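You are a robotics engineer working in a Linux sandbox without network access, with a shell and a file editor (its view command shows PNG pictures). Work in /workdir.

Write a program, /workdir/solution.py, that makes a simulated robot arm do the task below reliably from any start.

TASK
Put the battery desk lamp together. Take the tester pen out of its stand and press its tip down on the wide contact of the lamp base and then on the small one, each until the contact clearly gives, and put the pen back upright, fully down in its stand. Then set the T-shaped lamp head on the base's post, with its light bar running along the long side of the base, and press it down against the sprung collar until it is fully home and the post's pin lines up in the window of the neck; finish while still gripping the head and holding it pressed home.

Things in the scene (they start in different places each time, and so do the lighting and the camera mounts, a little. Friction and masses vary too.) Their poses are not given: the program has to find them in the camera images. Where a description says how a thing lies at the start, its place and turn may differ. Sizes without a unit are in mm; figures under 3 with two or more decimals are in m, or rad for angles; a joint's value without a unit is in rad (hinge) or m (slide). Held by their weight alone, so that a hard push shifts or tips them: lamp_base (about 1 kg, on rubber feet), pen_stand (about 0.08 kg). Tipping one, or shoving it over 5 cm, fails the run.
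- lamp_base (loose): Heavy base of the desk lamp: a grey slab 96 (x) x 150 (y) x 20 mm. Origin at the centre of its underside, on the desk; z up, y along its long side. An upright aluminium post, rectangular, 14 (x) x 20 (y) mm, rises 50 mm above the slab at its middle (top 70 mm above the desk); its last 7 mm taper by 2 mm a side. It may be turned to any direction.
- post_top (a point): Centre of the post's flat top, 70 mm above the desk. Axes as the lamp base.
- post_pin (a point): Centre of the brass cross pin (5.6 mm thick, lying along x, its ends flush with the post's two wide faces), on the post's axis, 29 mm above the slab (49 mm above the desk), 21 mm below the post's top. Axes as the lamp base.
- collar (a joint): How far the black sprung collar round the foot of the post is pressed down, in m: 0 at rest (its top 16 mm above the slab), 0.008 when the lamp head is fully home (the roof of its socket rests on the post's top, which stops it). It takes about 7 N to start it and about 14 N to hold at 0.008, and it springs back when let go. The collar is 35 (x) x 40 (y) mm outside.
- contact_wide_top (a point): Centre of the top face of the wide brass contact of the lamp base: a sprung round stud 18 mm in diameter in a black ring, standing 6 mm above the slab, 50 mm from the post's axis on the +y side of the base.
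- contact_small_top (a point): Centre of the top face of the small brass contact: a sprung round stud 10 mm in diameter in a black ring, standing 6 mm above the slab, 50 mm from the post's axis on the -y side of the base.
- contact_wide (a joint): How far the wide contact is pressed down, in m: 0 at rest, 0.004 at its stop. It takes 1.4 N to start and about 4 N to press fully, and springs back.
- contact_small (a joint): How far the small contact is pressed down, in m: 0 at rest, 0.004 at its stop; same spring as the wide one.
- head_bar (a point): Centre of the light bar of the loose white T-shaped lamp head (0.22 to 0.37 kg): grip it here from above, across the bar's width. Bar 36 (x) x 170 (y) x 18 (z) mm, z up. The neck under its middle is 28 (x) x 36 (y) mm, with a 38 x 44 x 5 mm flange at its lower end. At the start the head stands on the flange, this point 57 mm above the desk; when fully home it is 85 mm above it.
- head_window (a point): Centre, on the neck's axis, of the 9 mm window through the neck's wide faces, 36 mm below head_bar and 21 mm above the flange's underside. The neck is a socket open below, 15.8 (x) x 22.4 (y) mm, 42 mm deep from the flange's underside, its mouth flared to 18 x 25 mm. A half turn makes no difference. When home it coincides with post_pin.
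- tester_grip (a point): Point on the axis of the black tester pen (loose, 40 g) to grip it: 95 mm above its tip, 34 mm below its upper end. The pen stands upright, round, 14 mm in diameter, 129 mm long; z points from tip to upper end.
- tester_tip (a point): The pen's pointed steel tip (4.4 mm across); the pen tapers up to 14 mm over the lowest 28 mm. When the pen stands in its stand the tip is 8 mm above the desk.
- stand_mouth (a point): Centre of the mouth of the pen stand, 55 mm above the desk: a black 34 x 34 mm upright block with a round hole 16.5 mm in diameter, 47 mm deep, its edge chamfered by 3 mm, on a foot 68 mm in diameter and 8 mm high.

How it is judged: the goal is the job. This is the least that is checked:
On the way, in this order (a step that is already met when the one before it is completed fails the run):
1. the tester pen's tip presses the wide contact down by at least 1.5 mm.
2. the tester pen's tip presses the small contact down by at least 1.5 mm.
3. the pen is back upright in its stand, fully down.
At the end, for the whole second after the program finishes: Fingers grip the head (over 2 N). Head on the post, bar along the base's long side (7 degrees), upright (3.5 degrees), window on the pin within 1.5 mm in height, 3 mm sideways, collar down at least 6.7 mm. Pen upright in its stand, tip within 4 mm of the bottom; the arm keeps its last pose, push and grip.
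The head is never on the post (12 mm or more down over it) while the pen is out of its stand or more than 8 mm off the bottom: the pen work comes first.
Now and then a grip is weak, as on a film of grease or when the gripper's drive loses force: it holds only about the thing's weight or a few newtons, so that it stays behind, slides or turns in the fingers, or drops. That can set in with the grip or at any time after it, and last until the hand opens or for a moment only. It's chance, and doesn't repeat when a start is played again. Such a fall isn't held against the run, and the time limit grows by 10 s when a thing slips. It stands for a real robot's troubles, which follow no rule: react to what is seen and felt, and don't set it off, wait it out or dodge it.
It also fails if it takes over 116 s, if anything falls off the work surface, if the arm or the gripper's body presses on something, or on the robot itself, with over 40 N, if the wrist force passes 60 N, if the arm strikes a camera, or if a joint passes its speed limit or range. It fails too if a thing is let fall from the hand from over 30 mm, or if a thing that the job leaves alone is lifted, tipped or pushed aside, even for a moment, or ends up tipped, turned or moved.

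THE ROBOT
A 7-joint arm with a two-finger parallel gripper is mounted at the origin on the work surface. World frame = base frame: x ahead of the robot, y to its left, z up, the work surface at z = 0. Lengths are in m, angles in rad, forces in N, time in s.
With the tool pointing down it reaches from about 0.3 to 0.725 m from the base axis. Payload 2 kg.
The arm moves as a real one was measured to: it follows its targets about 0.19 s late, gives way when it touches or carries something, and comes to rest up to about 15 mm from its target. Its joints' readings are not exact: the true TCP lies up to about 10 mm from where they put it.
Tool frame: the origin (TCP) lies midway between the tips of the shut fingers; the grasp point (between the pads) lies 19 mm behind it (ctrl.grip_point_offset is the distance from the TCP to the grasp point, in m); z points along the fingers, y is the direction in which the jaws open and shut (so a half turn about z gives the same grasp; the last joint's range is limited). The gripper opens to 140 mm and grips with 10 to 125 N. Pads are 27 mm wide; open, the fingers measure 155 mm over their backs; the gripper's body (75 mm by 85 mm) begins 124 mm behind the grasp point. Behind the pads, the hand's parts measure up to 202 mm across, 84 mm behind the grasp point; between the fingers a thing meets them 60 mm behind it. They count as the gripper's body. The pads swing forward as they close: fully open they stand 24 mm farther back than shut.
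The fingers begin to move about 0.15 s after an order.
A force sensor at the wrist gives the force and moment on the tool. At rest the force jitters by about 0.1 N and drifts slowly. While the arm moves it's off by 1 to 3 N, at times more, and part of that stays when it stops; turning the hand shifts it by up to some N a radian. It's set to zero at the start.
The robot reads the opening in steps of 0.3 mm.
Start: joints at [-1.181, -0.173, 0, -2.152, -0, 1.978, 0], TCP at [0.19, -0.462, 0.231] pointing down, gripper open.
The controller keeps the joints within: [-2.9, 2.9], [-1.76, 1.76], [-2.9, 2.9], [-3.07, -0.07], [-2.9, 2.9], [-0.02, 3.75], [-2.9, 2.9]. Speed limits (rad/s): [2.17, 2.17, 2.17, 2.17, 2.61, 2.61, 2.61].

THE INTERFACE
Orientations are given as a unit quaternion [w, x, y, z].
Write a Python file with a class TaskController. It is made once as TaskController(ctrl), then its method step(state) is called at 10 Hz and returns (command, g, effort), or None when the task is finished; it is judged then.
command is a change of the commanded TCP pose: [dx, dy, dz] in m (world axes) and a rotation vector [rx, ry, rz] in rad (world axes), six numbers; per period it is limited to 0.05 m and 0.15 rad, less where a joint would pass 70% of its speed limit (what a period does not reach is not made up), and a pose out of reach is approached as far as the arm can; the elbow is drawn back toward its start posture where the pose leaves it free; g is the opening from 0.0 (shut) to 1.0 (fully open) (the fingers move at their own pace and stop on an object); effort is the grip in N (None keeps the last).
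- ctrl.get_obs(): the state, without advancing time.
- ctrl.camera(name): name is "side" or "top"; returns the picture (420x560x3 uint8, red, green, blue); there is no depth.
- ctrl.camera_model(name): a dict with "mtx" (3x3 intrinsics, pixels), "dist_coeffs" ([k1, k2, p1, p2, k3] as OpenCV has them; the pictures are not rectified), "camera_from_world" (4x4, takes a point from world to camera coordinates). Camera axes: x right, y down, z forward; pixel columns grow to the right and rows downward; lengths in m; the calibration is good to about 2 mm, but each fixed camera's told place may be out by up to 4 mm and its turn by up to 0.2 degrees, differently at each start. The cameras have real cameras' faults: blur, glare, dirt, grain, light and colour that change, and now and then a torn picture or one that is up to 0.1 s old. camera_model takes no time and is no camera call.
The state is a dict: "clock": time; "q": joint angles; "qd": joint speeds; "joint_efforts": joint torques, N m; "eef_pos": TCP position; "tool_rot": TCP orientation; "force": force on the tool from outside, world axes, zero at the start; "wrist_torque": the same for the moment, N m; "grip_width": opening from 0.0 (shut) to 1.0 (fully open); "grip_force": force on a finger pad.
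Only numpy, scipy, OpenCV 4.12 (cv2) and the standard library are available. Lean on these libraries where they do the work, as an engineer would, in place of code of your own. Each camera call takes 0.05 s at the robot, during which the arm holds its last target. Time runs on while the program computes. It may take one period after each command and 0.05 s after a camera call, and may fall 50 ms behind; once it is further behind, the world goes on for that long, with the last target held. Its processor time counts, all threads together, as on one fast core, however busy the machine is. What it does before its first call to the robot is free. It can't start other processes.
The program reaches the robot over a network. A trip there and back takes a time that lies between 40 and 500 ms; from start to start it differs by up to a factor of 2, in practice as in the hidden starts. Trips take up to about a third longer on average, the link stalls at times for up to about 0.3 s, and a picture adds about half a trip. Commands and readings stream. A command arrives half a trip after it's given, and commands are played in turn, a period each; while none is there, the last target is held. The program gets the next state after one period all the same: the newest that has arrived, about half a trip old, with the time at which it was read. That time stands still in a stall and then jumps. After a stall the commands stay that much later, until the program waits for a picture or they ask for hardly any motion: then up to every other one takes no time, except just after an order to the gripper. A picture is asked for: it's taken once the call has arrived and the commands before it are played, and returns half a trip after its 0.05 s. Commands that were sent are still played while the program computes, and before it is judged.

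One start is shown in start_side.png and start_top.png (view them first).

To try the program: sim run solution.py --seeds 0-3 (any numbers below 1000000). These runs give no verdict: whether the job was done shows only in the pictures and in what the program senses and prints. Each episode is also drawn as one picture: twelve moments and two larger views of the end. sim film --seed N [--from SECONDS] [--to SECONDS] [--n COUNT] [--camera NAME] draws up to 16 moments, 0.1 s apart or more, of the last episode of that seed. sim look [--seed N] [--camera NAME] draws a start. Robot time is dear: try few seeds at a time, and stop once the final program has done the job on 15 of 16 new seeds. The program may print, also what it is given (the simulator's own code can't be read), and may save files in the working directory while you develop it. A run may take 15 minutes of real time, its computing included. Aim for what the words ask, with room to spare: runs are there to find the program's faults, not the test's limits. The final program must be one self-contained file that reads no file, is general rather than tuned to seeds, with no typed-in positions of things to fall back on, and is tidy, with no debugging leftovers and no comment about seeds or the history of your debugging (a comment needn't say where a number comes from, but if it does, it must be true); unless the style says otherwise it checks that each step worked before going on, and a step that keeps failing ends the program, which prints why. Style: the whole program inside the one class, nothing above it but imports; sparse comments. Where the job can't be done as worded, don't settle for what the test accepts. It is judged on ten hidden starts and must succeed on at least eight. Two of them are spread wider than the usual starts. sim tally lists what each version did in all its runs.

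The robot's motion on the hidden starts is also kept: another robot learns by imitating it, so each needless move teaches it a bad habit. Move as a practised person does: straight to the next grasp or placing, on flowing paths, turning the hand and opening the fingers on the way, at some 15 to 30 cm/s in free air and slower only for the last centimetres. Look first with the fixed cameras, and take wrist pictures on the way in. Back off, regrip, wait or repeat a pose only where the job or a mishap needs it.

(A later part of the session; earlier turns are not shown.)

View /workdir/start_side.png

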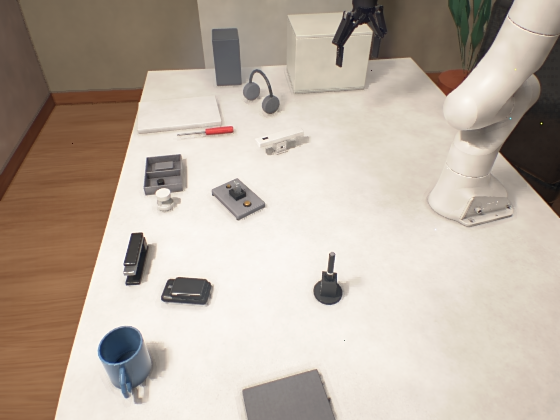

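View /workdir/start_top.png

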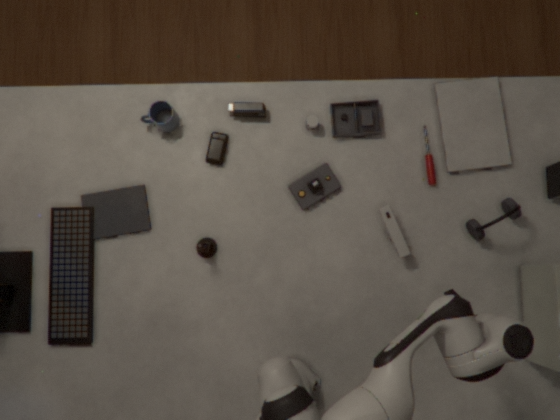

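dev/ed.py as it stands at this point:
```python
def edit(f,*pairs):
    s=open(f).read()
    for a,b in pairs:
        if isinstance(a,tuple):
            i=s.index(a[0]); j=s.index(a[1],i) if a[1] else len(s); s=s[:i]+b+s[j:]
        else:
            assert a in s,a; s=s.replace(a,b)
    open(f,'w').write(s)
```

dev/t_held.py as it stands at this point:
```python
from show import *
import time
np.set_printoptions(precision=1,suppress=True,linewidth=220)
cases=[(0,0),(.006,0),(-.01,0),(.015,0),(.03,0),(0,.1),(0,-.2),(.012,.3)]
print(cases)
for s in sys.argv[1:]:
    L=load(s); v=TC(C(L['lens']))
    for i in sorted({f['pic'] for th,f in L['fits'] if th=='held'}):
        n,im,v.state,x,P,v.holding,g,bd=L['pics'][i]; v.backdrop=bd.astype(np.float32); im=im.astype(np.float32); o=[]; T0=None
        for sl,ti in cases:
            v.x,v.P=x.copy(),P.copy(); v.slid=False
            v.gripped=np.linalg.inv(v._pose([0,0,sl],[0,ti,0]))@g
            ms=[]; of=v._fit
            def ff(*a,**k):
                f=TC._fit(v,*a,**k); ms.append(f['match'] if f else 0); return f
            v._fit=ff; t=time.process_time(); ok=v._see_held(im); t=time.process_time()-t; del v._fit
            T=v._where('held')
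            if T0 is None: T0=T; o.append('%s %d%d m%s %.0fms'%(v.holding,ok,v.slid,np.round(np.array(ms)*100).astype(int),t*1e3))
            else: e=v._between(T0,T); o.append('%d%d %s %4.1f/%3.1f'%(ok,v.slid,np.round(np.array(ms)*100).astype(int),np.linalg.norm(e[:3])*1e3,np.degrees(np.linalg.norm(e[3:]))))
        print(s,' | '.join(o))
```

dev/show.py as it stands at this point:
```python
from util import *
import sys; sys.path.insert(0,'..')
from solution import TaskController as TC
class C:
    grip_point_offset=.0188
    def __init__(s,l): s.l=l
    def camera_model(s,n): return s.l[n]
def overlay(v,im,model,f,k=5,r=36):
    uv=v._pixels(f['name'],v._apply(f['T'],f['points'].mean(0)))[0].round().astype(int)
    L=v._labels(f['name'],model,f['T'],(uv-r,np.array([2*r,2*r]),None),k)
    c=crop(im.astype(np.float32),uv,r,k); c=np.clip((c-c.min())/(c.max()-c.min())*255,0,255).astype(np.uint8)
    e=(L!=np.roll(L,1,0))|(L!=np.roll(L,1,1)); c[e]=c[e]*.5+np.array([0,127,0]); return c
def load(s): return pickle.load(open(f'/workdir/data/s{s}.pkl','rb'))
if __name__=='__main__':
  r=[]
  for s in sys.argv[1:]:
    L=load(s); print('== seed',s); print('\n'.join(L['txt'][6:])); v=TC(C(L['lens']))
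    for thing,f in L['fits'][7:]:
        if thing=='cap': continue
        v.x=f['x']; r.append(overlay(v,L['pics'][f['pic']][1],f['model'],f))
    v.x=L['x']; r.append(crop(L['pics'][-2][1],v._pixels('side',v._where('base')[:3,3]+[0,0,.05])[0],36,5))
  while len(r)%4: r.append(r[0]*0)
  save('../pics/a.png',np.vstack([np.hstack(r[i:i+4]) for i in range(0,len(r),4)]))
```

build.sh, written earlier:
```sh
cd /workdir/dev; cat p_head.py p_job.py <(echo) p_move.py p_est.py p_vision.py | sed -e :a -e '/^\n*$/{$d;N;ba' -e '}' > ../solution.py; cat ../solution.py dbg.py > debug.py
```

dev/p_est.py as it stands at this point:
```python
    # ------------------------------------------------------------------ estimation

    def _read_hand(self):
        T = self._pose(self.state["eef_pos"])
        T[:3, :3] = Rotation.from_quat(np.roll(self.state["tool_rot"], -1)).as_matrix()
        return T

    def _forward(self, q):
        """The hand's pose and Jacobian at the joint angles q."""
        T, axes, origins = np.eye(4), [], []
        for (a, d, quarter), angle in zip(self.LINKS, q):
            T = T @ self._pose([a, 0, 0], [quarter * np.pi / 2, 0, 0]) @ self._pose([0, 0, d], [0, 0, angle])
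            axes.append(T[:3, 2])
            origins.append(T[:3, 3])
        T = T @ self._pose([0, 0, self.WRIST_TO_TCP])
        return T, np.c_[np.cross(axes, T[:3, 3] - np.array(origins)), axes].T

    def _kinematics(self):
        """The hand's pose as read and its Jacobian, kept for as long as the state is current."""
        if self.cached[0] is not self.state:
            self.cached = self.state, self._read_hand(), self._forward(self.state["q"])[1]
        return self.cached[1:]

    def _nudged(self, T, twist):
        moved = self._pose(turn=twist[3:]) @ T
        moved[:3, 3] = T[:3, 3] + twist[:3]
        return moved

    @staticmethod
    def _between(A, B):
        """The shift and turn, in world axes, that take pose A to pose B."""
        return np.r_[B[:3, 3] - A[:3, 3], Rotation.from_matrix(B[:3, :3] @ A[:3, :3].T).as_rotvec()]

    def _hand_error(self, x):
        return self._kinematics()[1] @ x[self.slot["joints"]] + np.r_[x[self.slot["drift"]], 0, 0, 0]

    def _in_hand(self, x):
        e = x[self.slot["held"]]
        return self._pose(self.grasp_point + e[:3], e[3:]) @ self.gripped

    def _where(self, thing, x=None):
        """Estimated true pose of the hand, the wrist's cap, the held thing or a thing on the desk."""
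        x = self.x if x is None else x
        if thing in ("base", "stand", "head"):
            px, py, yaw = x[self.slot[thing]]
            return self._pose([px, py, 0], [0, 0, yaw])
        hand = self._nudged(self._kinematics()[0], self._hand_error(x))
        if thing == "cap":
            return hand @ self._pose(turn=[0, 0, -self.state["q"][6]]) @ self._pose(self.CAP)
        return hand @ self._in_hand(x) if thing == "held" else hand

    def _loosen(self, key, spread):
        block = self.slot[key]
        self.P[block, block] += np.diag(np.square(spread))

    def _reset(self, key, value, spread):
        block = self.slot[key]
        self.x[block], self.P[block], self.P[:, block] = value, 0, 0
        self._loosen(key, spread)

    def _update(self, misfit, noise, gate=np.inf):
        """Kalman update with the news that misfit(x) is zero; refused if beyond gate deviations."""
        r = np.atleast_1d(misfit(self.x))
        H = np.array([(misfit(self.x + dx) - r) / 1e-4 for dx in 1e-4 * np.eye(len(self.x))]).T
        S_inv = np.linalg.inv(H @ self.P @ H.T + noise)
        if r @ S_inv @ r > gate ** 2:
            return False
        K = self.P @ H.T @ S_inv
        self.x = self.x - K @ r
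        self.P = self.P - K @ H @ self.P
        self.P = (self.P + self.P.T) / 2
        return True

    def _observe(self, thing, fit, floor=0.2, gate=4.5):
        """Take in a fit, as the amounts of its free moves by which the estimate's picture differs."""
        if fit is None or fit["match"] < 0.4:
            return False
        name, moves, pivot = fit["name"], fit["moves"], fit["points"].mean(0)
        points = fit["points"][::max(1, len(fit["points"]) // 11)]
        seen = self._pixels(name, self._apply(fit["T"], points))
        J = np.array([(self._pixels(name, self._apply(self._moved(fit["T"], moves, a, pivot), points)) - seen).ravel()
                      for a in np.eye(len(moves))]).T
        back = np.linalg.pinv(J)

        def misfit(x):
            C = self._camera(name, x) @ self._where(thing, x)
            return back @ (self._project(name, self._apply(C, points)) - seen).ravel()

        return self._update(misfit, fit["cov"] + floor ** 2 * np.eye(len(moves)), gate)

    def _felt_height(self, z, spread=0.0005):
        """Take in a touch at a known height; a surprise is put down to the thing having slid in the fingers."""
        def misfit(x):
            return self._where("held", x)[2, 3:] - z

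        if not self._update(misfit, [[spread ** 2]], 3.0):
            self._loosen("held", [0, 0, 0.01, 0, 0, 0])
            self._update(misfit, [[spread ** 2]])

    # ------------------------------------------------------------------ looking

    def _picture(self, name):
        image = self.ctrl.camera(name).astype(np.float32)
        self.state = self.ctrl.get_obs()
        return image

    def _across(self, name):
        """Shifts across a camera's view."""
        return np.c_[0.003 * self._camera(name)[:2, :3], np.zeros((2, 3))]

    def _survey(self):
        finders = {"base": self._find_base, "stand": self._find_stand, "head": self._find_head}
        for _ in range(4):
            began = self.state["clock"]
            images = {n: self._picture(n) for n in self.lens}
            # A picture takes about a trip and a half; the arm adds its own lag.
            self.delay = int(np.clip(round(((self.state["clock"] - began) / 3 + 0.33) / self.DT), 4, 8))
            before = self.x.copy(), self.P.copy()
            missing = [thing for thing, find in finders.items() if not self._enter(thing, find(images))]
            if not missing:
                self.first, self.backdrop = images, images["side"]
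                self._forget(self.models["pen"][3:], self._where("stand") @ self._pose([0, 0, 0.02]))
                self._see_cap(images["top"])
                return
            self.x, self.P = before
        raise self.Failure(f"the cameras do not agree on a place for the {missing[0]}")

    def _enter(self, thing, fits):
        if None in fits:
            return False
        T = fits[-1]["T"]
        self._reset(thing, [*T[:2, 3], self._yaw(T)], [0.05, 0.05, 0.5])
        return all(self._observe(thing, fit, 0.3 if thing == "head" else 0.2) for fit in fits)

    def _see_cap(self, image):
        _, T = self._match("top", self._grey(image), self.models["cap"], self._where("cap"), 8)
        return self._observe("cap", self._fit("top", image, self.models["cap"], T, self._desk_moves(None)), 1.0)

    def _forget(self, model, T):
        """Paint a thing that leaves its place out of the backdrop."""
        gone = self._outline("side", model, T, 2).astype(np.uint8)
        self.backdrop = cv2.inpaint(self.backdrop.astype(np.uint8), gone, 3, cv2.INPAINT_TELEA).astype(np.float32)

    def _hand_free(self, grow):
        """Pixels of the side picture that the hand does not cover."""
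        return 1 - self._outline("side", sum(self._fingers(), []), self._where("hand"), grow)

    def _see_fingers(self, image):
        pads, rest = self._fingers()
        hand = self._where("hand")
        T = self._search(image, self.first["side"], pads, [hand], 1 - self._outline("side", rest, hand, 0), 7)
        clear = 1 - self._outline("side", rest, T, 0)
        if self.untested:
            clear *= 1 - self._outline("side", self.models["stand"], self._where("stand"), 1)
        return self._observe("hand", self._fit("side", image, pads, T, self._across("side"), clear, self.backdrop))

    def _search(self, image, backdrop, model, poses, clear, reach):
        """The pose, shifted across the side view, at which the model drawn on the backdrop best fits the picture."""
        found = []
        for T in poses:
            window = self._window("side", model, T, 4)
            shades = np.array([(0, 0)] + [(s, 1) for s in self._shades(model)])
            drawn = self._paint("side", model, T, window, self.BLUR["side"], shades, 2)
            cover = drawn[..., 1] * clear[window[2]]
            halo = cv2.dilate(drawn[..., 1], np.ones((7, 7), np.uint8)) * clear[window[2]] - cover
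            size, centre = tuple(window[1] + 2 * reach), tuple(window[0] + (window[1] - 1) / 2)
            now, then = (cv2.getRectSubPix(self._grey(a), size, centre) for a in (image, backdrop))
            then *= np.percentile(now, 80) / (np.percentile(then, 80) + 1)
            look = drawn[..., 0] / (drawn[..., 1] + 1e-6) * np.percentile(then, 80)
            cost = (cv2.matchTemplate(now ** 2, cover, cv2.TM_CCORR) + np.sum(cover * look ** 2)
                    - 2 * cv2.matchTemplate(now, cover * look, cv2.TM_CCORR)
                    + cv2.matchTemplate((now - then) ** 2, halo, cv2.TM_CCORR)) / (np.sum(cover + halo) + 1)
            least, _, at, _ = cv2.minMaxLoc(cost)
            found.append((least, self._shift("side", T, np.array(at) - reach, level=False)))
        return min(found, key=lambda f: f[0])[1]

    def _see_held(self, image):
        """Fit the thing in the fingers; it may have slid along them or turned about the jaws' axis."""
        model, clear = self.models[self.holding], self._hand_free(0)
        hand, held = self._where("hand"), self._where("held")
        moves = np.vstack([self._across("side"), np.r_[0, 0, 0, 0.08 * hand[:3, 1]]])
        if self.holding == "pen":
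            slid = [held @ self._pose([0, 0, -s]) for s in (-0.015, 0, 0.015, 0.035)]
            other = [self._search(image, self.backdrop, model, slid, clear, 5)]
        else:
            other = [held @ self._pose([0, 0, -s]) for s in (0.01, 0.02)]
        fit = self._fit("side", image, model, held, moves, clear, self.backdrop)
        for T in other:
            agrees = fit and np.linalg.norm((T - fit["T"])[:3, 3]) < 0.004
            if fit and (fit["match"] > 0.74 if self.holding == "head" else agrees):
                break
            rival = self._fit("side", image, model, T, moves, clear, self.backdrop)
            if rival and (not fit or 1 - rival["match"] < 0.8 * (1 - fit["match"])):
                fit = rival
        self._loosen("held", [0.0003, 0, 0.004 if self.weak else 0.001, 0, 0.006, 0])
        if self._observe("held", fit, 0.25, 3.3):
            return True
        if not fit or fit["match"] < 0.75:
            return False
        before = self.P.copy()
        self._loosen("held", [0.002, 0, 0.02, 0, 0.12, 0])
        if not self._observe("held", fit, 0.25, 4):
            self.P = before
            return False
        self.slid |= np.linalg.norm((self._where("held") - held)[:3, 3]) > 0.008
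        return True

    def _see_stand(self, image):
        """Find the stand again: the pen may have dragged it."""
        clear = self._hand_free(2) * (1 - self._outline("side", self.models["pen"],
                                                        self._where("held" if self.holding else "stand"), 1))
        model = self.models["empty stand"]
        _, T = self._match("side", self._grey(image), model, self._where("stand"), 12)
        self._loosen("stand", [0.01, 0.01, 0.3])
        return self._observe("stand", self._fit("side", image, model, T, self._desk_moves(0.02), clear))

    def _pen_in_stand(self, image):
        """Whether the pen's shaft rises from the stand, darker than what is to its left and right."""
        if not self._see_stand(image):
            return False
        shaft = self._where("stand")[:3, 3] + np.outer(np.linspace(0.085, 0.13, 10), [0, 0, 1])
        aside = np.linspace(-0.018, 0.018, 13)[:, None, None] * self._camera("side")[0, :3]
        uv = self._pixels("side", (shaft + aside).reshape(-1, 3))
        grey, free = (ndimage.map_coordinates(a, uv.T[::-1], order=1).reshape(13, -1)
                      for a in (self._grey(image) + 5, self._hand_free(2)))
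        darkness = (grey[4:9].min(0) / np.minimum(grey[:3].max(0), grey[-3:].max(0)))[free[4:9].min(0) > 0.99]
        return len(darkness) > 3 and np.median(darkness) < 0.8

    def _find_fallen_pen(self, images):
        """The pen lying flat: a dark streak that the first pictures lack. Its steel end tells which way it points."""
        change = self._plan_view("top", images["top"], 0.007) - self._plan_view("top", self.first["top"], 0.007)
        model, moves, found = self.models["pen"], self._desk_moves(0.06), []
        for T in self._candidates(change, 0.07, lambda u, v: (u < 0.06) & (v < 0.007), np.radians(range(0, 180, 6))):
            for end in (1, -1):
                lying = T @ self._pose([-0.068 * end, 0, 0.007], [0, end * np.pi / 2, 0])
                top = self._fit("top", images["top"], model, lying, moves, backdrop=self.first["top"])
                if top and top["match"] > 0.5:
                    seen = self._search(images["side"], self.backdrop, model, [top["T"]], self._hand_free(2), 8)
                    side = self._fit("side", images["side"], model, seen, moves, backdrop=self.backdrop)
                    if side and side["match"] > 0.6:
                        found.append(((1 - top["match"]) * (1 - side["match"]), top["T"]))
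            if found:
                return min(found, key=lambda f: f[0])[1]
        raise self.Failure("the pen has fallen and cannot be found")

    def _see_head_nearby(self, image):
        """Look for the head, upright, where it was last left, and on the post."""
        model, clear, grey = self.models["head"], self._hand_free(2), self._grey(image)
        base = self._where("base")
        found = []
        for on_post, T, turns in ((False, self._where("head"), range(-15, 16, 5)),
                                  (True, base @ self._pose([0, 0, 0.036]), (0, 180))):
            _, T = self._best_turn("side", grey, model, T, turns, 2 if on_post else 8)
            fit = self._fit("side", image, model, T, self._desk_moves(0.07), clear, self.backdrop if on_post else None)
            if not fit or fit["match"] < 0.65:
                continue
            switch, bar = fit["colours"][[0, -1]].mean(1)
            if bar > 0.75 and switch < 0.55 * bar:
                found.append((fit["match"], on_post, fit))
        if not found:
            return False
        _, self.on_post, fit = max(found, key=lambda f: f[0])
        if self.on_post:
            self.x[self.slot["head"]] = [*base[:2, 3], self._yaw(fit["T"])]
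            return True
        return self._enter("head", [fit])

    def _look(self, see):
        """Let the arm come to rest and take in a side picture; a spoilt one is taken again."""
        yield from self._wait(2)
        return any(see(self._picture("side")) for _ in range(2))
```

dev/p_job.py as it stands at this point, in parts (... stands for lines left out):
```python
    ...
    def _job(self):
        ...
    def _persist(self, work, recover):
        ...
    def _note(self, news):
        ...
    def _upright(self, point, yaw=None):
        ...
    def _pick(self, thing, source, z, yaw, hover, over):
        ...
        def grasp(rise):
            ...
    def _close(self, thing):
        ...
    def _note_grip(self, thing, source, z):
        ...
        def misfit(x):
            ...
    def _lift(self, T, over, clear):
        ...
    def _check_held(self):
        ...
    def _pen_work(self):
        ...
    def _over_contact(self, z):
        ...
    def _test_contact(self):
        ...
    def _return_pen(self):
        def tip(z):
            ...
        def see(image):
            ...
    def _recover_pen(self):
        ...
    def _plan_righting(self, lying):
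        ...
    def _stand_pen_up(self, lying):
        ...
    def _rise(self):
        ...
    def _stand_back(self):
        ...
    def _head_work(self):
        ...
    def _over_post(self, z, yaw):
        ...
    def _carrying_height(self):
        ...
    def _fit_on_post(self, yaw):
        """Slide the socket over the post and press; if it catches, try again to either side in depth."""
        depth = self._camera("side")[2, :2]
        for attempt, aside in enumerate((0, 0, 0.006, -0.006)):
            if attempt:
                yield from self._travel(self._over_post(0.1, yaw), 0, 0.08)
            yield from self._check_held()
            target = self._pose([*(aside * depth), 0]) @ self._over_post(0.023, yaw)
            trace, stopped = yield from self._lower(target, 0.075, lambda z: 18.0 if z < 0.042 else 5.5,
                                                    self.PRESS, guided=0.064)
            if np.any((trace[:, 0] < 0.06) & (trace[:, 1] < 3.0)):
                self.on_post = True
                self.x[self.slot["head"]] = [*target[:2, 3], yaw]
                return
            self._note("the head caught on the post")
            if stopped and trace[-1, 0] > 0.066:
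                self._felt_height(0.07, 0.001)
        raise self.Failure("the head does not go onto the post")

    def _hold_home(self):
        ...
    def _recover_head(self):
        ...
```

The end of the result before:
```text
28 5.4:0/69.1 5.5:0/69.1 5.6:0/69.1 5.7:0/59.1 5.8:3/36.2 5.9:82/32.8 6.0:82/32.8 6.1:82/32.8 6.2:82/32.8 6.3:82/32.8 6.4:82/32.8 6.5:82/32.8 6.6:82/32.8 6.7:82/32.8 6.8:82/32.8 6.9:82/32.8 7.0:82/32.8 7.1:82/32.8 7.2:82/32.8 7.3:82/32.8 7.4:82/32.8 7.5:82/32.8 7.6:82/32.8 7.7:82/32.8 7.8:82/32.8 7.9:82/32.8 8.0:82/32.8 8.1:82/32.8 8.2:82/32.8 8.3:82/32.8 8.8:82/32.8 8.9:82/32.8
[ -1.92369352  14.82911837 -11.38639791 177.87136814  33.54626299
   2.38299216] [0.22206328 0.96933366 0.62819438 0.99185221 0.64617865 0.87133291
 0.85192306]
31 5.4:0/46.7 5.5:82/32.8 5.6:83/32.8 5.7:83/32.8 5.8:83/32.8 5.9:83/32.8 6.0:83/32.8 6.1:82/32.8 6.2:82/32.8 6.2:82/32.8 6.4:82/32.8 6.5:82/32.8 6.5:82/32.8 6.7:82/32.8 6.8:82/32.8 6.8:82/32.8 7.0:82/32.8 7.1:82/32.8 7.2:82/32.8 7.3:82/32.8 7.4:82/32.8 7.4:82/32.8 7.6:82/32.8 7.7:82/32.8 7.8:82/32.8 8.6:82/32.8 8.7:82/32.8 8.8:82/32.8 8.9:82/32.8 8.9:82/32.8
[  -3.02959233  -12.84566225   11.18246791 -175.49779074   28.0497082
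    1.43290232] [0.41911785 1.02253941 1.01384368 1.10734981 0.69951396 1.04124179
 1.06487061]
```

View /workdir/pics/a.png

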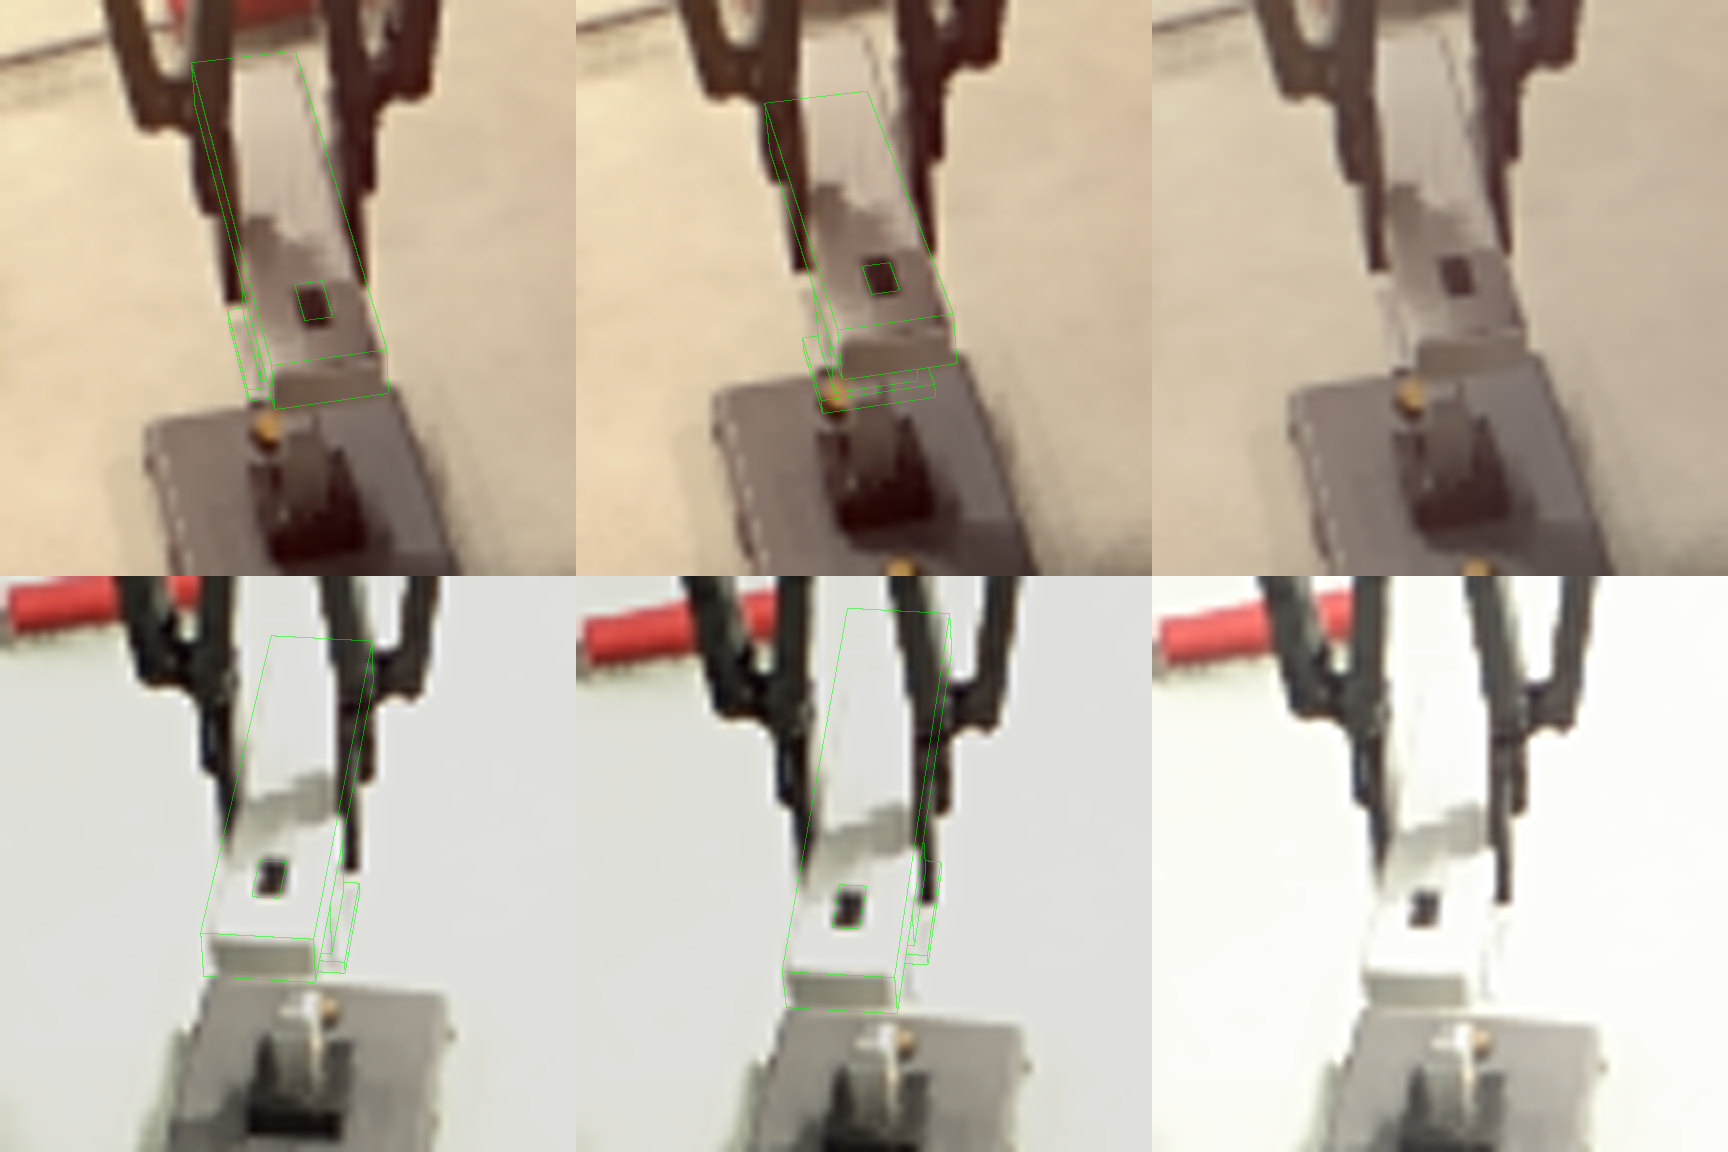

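```bash
cd /workdir/dev && python3 - <<'E'
from ed import edit
edit('p_est.py',('''        moves = np.vstack([self._across("side"), np.r_[0, 0, 0, 0.08 * hand[:3, 1]]])
''','''        # A bar that points at the camera does not show its tilt.
        shows_tilt = self.holding == "pen" or abs(hand[:3, 0] @ self._camera("side")[0, :3]) > 0.7
        moves = np.vstack([self._across("side"), np.r_[0, 0, 0, 0.08 * hand[:3, 1]]])[:2 + shows_tilt]
'''),
("[0.002, 0, 0.02, 0, 0.12, 0]","[0.002, 0, 0.02, 0, 0.12 * shows_tilt, 0]"))
edit('p_job.py',("if np.any((trace[:, 0] < 0.06) & (trace[:, 1] < 3.0)):","if trace[-1, 0] < 0.042 and np.any((trace[:, 0] < 0.06) & (trace[:, 1] < 3.0)):"),
("if stopped and trace[-1, 0] > 0.066:","if stopped and (trace[-1, 0] > 0.066 or self.slid):"))
E
bash build.sh; python3 t_held.py 5 6 8 12 19 20 21 28 29 30 31 32 33 | grep head | cut -c1-170
cat > t_drift.py <<'E'
from show import *
np.set_printoptions(precision=1,suppress=True,linewidth=220,floatmode='fixed')
rows=[]
for s in [5,6,7,8,9,11,12,13,14,16,17,19,20,21,28,29,30,31,32,33]:
    L=load(s); v=TC(C(L['lens'])); S=L['steps']; t=np.array([x[0]['clock'] for x in S])
    for pic in sorted({f['pic'] for th,f in L['fits'] if th in('hand','held')}):
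        st0=L['pics'][pic][2]; i=np.searchsorted(t,st0['clock']-1e-6)
        if i+16>=len(S) or t[min(i+3,len(S)-1)]-t[i]>.45 and 0: continue
        def off(st,cmd):
            v.state=st; T=v._read_hand(); e=v._between(T,cmd); out=v._radial(T[:3,3]); side=np.cross([0,0,1],out)
            return np.array([e[:3]@side,e[3:]@out,e[:3]@out,e[3:]@side])*1e3
        v.state=st0
        if abs(v._read_hand()[2,2])<.98: continue
        a=off(st0,S[i-2][1]); n=11
        if np.abs(np.array([x[0]['force'] for x in S[i:i+n]])-st0['force']).max()>3: continue
        b=off(S[i+n][0],S[i+n-5][1])
        rows.append(np.r_[s,st0['clock'],st0['q'][[1,2,4]]*1e3,a,b,S[i][3]=='head'])
R=np.array(rows); np.save('/tmp/R.npy',R); print(R[np.argsort(R[:,4])])
E
python3 t_drift.py
```

```text
5 head 10 m[81] 68ms | 10 [81]  4.7/0.1 | 11 [81]  1.2/0.5 | 11 [81]  4.4/2.8 | 11 [ 8 63 81]  1.8/1.0 | 10 [81]  0.3/0.2 | 11 [80]  0.9/0.8 | 11 [81]  7.2/4.9
6 head 10 m[80] 37ms | 10 [80]  4.6/0.2 | 11 [80]  0.4/0.0 | 11 [79]  0.5/0.0 | 11 [-3  8 79]  0.9/0.0 | 10 [63 62 60]  1.9/5.6 | 10 [56 56 54]  9.8/11.5 | 00 [61 56 62] 
6 head 10 m[77] 31ms | 10 [77]  0.8/0.0 | 11 [77]  1.3/0.0 | 11 [77]  0.8/0.1 | 11 [-3 15 77]  1.3/0.1 | 10 [59 56 18]  7.2/5.9 | 10 [61 61 51]  9.7/11.4 | 10 [45 49 54] 
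6 head 10 m[77] 44ms | 10 [77]  0.7/0.0 | 11 [77]  1.1/0.0 | 11 [54 77]  0.7/0.0 | 11 [-8 19 77]  1.1/0.1 | 00 [64 53 16]  6.2/5.8 | 00 [60 60 53] 10.9/11.4 | 00 [73 51 4
8 head 10 m[87] 66ms | 10 [87]  4.6/0.1 | 11 [88]  1.1/0.5 | 11 [70 87]  1.2/0.4 | 11 [77] 32.9/12.9 | 10 [88]  1.1/0.3 | 11 [87]  1.5/1.0 | 00 [54 68 70] 19.4/17.2
12 head 10 m[89] 40ms | 10 [89]  4.5/0.1 | 11 [89]  0.5/0.2 | 11 [71 89]  0.2/0.2 | 10 [88] 37.2/3.6 | 10 [89]  0.3/0.4 | 11 [89]  0.6/0.1 | 00 [71 71 49] 20.0/17.2
19 head 10 m[86] 49ms | 10 [86]  4.3/0.1 | 10 [87]  7.3/0.2 | 11 [78]  0.8/0.0 | 11 [47 62 86]  0.7/0.0 | 10 [74]  7.5/5.8 | 00 [74] 11.9/11.5 | 00 [55 69 48] 19.4/17.2
20 head 10 m[69 55 53] 103ms | 10 [69 69 54]  4.5/0.1 | 00 [55 53 44] 10.3/0.2 | 00 [63 69 69] 15.3/0.2 | 00 [31 60 70] 30.1/0.2 | 10 [63 50 49]  8.9/5.9 | 00 [69 65 54] 
21 head 10 m[63 63 64] 78ms | 10 [63 64 63]  4.2/0.1 | 10 [63 64 12]  7.1/0.2 | 10 [63 64 64] 16.9/0.2 | 00 [62 47 62] 31.0/0.1 | 10 [56 55 55]  9.8/5.9 | 10 [70 70  1]  
28 head 10 m[78] 45ms | 10 [78]  4.7/0.1 | 10 [77]  8.0/0.2 | 11 [77]  1.7/0.1 | 11 [-87  59  78]  1.6/0.1 | 11 [80] 10.1/5.7 | 10 [68 64 65] 16.5/11.5 | 11 [75] 30.7/17.
29 head 10 m[42 44 36] 298ms | 00 [30 43 44]  8.1/0.2 | 10 [44 36  4]  9.2/0.3 | 00 [ 5 30 44] 16.6/0.2 | 11 [82] 40.4/4.9 | 00 [42 33 33]  6.1/5.8 | 00 [29 37  4] 13.2/1
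30 head 10 m[93] 43ms | 10 [93]  4.3/0.1 | 11 [93]  0.3/0.0 | 11 [92]  0.7/0.0 | 11 [-11  38  93]  1.1/0.1 | 10 [88]  4.9/5.6 | 10 [78]  8.8/11.1 | 11 [85] 12.9/17.1
31 head 10 m[67 66 64] 74ms | 10 [68 67 65]  4.6/0.2 | 10 [66 64 14]  7.9/0.4 | 00 [44 67 67] 15.2/0.0 | 00 [24 43 66] 30.2/0.0 | 10 [58 55 45]  8.9/5.9 | 00 [72 72 29] 1
31 head 10 m[61 62 63] 96ms | 10 [62 62 62]  4.1/0.3 | 00 [62 63 16] 11.0/0.1 | 00 [43 61 62] 14.2/0.1 | 00 [24 42 62] 29.2/0.1 | 10 [56 53 51]  9.1/6.0 | 00 [64 25 20] 1
32 head 10 m[90] 37ms | 10 [90]  4.7/0.1 | 10 [88]  7.8/0.2 | 00 [75] 15.4/0.2 | 11 [35 35 90]  0.6/1.2 | 11 [90]  0.9/1.0 | 11 [89]  1.2/1.8 | 11 [76]  1.8/0.8
33 head 10 m[68 46 50] 124ms | 10 [67 68 47]  5.1/0.2 | 10 [46 50 54] 12.3/0.1 | 00 [24 67 68] 14.6/0.1 | 00 [37 62 60] 29.5/0.1 | 00 [68 47 49]  8.7/5.8 | 00 [68 59 47] 
33 head 10 m[60 49 55] 113ms | 10 [60 61 51]  4.6/0.1 | 00 [49 55 57] 10.9/0.1 | 00 [ 8 60 55] 14.2/0.1 | 00 [44  4 59] 29.2/0.1 | 00 [60 48 54]  6.5/5.9 | 00 [55 48 51] 
[[  33.0    5.9  353.3 ...    4.2  -14.5    0.0]
 [  30.0    5.9  372.2 ...    7.7  -16.1    0.0]
 [  14.0    5.3  223.6 ...    8.3  -17.4    0.0]
 ...
 [  11.0    3.4 -370.9 ...    3.8  -12.3    0.0]
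 [   8.0    9.4 -344.1 ...    4.2  -15.7    0.0]
 [  33.0   27.4  499.5 ...    3.8  -14.9    0.0]]
```

```bash
cd /workdir/dev && python3 - <<'E'
from ed import edit
edit('p_job.py',("if trace[-1, 0] < 0.042 and np.any((trace[:, 0] < 0.06) & (trace[:, 1] < 3.0)):","if np.any((trace[:, 0] < (0.045 if self.slid else 0.06)) & (trace[:, 1] < 3.0)):"))
import numpy as np,sys
np.set_printoptions(precision=1,suppress=True,linewidth=220,floatmode='fixed',threshold=sys.maxsize)
R=np.load('/tmp/R.npy'); print('seed t q2 q3 q5 | side roll out pitch | later | head'); print(R[np.argsort(R[:,4])])
E
```

```text
seed t q2 q3 q5 | side roll out pitch | later | head
[[  33.0    5.9  353.3  553.7 -225.2    2.4    1.0    3.2   -0.8    5.0   10.2    4.2  -14.5    0.0]
 [  30.0    5.9  372.2  446.0 -219.9    3.2    3.9    7.5  -16.0    4.4    9.0    7.7  -16.1    0.0]
 [  14.0    5.3  223.6  568.2 -169.5    0.8   -6.1    8.7  -16.5    1.0   -7.3    8.3  -17.4    0.0]
 [  12.0    6.1  286.2  465.7 -163.2    2.1    0.7    6.1   -9.7    3.3    3.3    4.3  -15.7    0.0]
 [  17.0    5.8  329.9  331.1 -152.0    0.9   -0.3    6.8  -10.4    2.3    3.3    6.6  -12.4    0.0]
 [  32.0   23.0  505.6  202.1 -136.1    0.3   -3.9    8.5  -12.6    3.7   10.7    6.7  -14.4    0.0]
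 [  19.0   28.7  346.0  228.8 -115.5    0.6   -7.0    8.1  -14.1    3.7    3.4    9.4  -16.5    0.0]
 [   6.0    9.7  530.3  179.6 -111.3    0.6   -7.6    2.5    5.6    3.9    9.7    4.3  -15.6    0.0]
 [  21.0   57.0  334.8  233.5 -100.0    0.3   -9.4    7.2  -10.5    2.4   -0.1    8.0  -13.2    0.0]
 [  28.0    8.7  340.0  218.4  -99.1   -0.8   -9.3    5.0   -0.1   -4.8  -21.4    4.7  -30.8    1.0]
 [  13.0    9.0  370.1  187.8  -93.2   -1.0   -7.2    1.8   11.3    3.8   10.5   -3.4   12.3    0.0]
 [  13.0    8.5  370.1  193.5  -93.2   -0.6   -9.3    2.0   11.2    3.8   10.5   -3.4   12.3    0.0]
 [   6.0   25.4  195.3  273.2  -89.5   -0.9   -7.9    7.7  -10.8   -1.0  -10.5    5.1  -14.4    0.0]
 [  29.0    8.8  327.7  203.7  -86.7   -0.3  -12.9    3.7    4.2    3.8    5.0   10.3  -19.0    1.0]
 [   5.0   26.7  193.5  267.0  -86.6   -1.1   -8.0    7.9  -11.4   -1.3  -10.8    4.4  -15.4    0.0]
 [   8.0   32.3  155.8  291.9  -83.2   -1.1   -8.4    8.1  -11.9   -1.1  -10.6    4.9  -15.1    0.0]
 [  13.0    4.3  230.3  253.0  -83.1   -1.8   -8.3    7.6  -10.8   -1.9   -9.8    3.7  -13.6    0.0]
 [  33.0   32.1  280.2  226.0  -82.7   -1.4  -12.0    5.9  -20.6    2.0    2.0    5.6  -20.3    1.0]
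 [  19.0   12.4  387.4  137.5  -79.7   -1.1  -13.8    7.1   -8.3    1.4   -1.4    4.8  -16.7    0.0]
 [  20.0   58.5  284.7  170.8  -75.7   -0.8  -13.0    7.2  -11.3    1.1   -6.3    6.2  -13.8    0.0]
 [  20.0   34.1  469.8  212.2  -75.7   -6.7  -22.5   -2.0  -17.2    1.6    6.0    3.1  -15.7    0.0]
 [  31.0    4.1  285.6  196.6  -73.9   -1.4  -11.5    7.8  -12.3   -0.5   -8.3    6.2  -15.4    0.0]
 [  16.0    4.0  559.4  115.4  -73.0   -1.6  -11.9    7.9  -11.2    1.3    0.9    4.5  -13.7    0.0]
 [  20.0    4.0  422.2  156.0  -72.2   -1.4  -12.3    6.1   -4.8    0.7   -2.7    3.7  -14.4    0.0]
 [   5.0   20.5 -248.5 -282.7  -68.4    0.6    6.3    7.3  -13.1    2.7   14.1    4.4  -14.3    0.0]
 [  11.0   11.9  346.0  151.0  -63.6   -1.8  -15.3    2.3    6.8    1.0    0.5    4.5  -15.8    0.0]
 [  33.0   20.8  317.1  132.4  -62.6   -1.1  -15.7    3.7    3.9   -1.2  -14.3    5.9  -18.6    0.0]
 [  33.0   35.2  280.7   88.5  -61.4    4.0   11.7   -1.1    2.3    4.4   12.1    5.2  -18.9    1.0]
 [  19.0   17.1  324.0   51.3  -58.4    2.0    5.4   -1.4  -18.4    3.6    5.7    3.7  -16.8    0.0]
 [  30.0   10.1  343.5  112.3  -58.1    4.7   14.0    6.5   -5.1    4.0   12.6    5.5  -20.0    1.0]
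 [  31.0    8.4  177.2  158.0  -50.7   -1.1  -11.3    5.0  -25.3    0.7   -6.6    7.1  -23.9    1.0]
 [  31.0    8.0  177.2  162.0  -50.7   -0.7  -11.9    5.1  -25.4    0.7   -6.6    7.1  -23.9    1.0]
 [   5.0   11.0  106.9  322.0  -49.4   -1.4  -13.4    8.3  -12.9   -2.3  -16.8    4.7  -18.2    0.0]
 [  11.0   27.0   74.5  373.8  -48.0   -0.8  -12.6    8.4  -13.9   -0.9  -14.5    7.4  -17.4    0.0]
 [  28.0    4.3  141.2  240.7  -45.7   -2.1  -13.7    8.0  -15.7   -2.3  -15.9    5.0  -17.2    0.0]
 [  12.0   29.8  262.6  140.4  -45.6   -1.6  -15.9    2.2    7.4   -2.0  -17.7    5.6  -17.6    0.0]
 [  21.0   41.4  393.9  164.5  -44.4   -1.5  -16.3    5.3   -2.6   -0.2   -8.2    4.2  -15.4    0.0]
 [  11.0   21.2 -323.0 -191.9  -43.9   -2.5   -5.5    1.2  -24.0    0.9    8.0    4.3  -14.4    0.0]
 [  11.0   16.3  295.8   65.8  -43.3    2.5    6.5   -0.4  -18.9    3.3    6.6    3.7  -16.2    0.0]
 [  19.0    4.2  117.9  256.8  -34.8   -2.0  -14.6    8.0  -11.4   -2.9  -18.5    4.3  -15.1    0.0]
 [   8.0    4.0   98.4  278.7  -31.5   -2.0  -14.5    8.1  -11.6   -2.7  -18.2    4.2  -15.6    0.0]
 [  29.0    4.0   99.5  210.0  -29.4   -3.3  -13.6    5.2  -13.3   -2.8  -14.8    3.4  -14.0    0.0]
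 [  21.0   45.5  251.9   75.5  -23.7    3.0    6.1   -1.8  -18.1    2.8    1.9    3.2  -15.2    0.0]
 [  21.0    3.7   79.8  227.9  -20.4   -2.1  -14.8    7.6  -10.5   -2.9  -18.3    4.2  -14.0    0.0]
 [   5.0   15.3 -147.1   76.5  -19.1    5.0   17.4    0.7  -23.1    4.8   10.3    4.0  -17.8    0.0]
 [  32.0    8.8   26.1  253.3  -16.0   -0.9  -11.9    9.3  -15.0   -2.2  -16.6    4.2  -16.6    0.0]
 [   8.0   36.3 -102.5  -75.5  -14.4    5.1   17.2    2.4  -27.9    4.0   14.3    6.3  -20.0    1.0]
 [  12.0   36.3  -40.6 -306.9  -13.9    3.2   16.2    4.4  -15.4    2.4   14.4    4.2  -15.1    0.0]
 [  33.0   11.7  407.1  -38.3   -9.0    5.5   17.5    8.7  -13.9    4.6   19.6    4.3  -16.5    0.0]
 [  20.0   62.7  -68.4  -60.6   -9.0    4.8   15.0    1.4  -26.4    3.4   12.6    4.9  -19.1    1.0]
 [  33.0   15.8  136.5  -17.9   -7.3    2.9    5.2   -0.6  -21.0    3.4   10.0    4.0  -16.9    0.0]
 [  16.0    9.6  557.8   -3.5   -7.2    3.4    9.8    7.3  -11.5    4.2    9.0    3.8  -13.5    0.0]
 [   6.0   13.9  310.3   17.4   -4.0    4.9   16.4   -1.4  -19.2    5.7   13.4    3.7  -16.6    0.0]
 [   7.0   29.2  -62.3   56.8   -3.3   -3.7  -13.2    8.6  -21.3   -2.8  -12.5    6.8  -22.4    1.0]
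 [   8.0   20.1  -11.0   24.2   -3.3   -2.2  -15.1   -1.7    6.4   -2.2  -15.5    4.2  -16.7    0.0]
 [   7.0   10.4   51.2   -8.8   -2.5    4.4   17.4    8.0  -13.2    3.3   15.3    4.4  -17.5    0.0]
 [   7.0   14.6 -210.6    6.4   -2.3    6.1    9.8    1.3  -24.5    4.9    8.5    4.1  -16.6    0.0]
 [   5.0   31.1   13.3  -71.0   -1.7    5.3   16.8    2.7  -22.7    4.0   14.8    5.8  -19.8    1.0]
 [  32.0   27.4  -70.9  -92.3   -1.6    5.9   16.9    1.9  -27.0    3.8   14.1    5.8  -20.9    1.0]
 [   6.0   18.9  -22.7 -145.2   -0.9    3.4   16.8   -0.3  -21.4    3.5   15.7    3.8  -15.6    0.0]
 [  12.0   40.8  -71.6  131.4    0.8   -2.8  -12.1    8.9  -12.3   -2.8  -13.0    5.4  -20.1    1.0]
 [   7.0   25.3    1.6 -259.2    0.8    3.6   16.5    4.3  -14.7    3.0   15.2    3.7  -14.7    0.0]
 [   8.0   16.6  -31.4   46.5    1.5   -2.5  -15.1    7.0  -11.6   -2.2  -15.5    4.3  -17.3    0.0]
 [  32.0   12.8 -212.6   38.8    2.2    4.6   18.6    1.1  -23.8    5.2   14.4    4.0  -16.2    0.0]
 [  32.0   17.1  -19.9 -162.6    3.6    2.8   13.2    8.1  -12.4    3.7   17.6    4.3  -16.9    0.0]
 [  21.0   61.4  316.7  -33.3    4.2    4.9   14.3    6.1   -4.6    3.5   15.2    5.2  -20.1    1.0]
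 [   7.0   19.6  -70.3  171.3    6.2   -0.8  -12.2    8.4  -13.0   -1.5  -16.1    4.7  -17.7    0.0]
 [  21.0   36.3  132.7  207.3    6.2   -4.6  -20.9   -0.9  -19.5   -3.6  -15.8    3.5  -15.5    0.0]
 [   9.0   11.2  -18.4 -119.3    7.0    1.4    9.2    7.3  -11.1    3.1   16.5    3.8  -14.7    0.0]
 [  12.0   24.8 -181.8    3.3    7.5   -1.9  -17.4    0.8  -22.9   -1.2  -15.0    4.1  -17.1    0.0]
 [   9.0    3.5  -19.5  213.8    7.6   -2.7  -15.9    5.9  -13.8   -2.8  -16.9    3.9  -14.7    0.0]
 [  19.0   33.4  355.9  -86.7    9.0    4.5   17.0    7.3   -8.0    1.9    9.2    6.0  -21.4    1.0]
 [  20.0   44.2  -96.8  -26.8   14.3    1.6    1.8    7.9  -14.3   -0.3   -1.0    3.7  -16.8    0.0]
 [  12.0   20.2   88.6 -143.5   14.4    4.1   18.7    2.5  -17.7    3.3   13.5    4.2  -17.3    0.0]
 [  32.0    4.2  -36.9  369.9   16.1   -1.7  -14.2    7.9  -10.6   -2.3  -16.6    4.3  -15.6    0.0]
 [  19.0   22.4  132.7 -188.3   20.0    3.1   16.9    4.2  -15.3    3.7   16.0    4.0  -15.4    0.0]
 [   6.0    4.3  -63.1  332.0   25.4   -1.9  -14.2    7.7  -10.0   -2.2  -16.1    4.2  -14.9    0.0]
 [  17.0   23.9  322.1  -63.6   25.4    4.9   15.3    6.0   -4.1    2.9   11.4    5.4  -20.6    1.0]
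 [  16.0   14.5 -157.5  269.7   26.9    1.8    1.8    2.7  -26.6   -1.0  -11.9    5.5  -19.5    1.0]
 [  20.0   39.8 -147.9  285.7   30.5    1.8   -3.5    3.6  -15.1   -2.0  -18.7    3.8  -16.2    0.0]
 [   8.0   25.6   85.4 -283.1   31.4    2.9   14.8    8.5  -12.7    3.4   16.2    4.3  -15.1    0.0]
 [  21.0   50.5  122.4 -179.4   36.7    2.4   13.9    4.6  -16.8    3.4   15.5    4.1  -16.7    0.0]
 [   6.0   36.3  434.0  -14.5   37.2   -2.5  -12.4   -1.6    3.0   -3.0  -11.9    5.2  -18.9    1.0]
 [   6.0   33.2  436.4  -33.6   37.2   -0.7   -3.4   -1.6    2.8   -1.6   -5.8    4.4  -16.4    1.0]
 [  11.0   31.5  326.0 -116.1   38.0    4.4   18.3    4.2    2.8    1.0    5.1    5.4  -20.6    1.0]
 [   8.0   12.5 -309.0  139.8   47.5   -1.5  -13.1   -1.8    6.3   -1.3  -13.3    4.3  -16.2    0.0]
 [   7.0    5.8  -91.6  605.0   59.4   -0.3  -10.7    8.1  -10.5   -1.2  -15.5    4.8  -16.3    0.0]
 [  20.0   52.0  420.7  -77.9   62.7   -3.6  -15.2   -1.7    5.3   -3.0  -11.2    3.5  -16.1    0.0]
 [   5.0    5.2 -245.0  300.1   75.6    0.5   -3.9    3.9  -13.6   -2.3  -13.3    3.5  -12.4    0.0]
 [  11.0    3.4 -370.9  305.5  114.3    1.6    1.0    3.7  -13.4   -1.2  -11.9    3.8  -12.3    0.0]
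 [   8.0    9.4 -344.1  349.1  119.5    0.7   -4.8    4.5  -15.6   -1.4  -13.7    4.2  -15.7    0.0]
 [  33.0   27.4  499.5 -184.8  122.5    0.9    4.9    7.6  -12.5   -2.6   -7.4    3.8  -14.9    0.0]]
```

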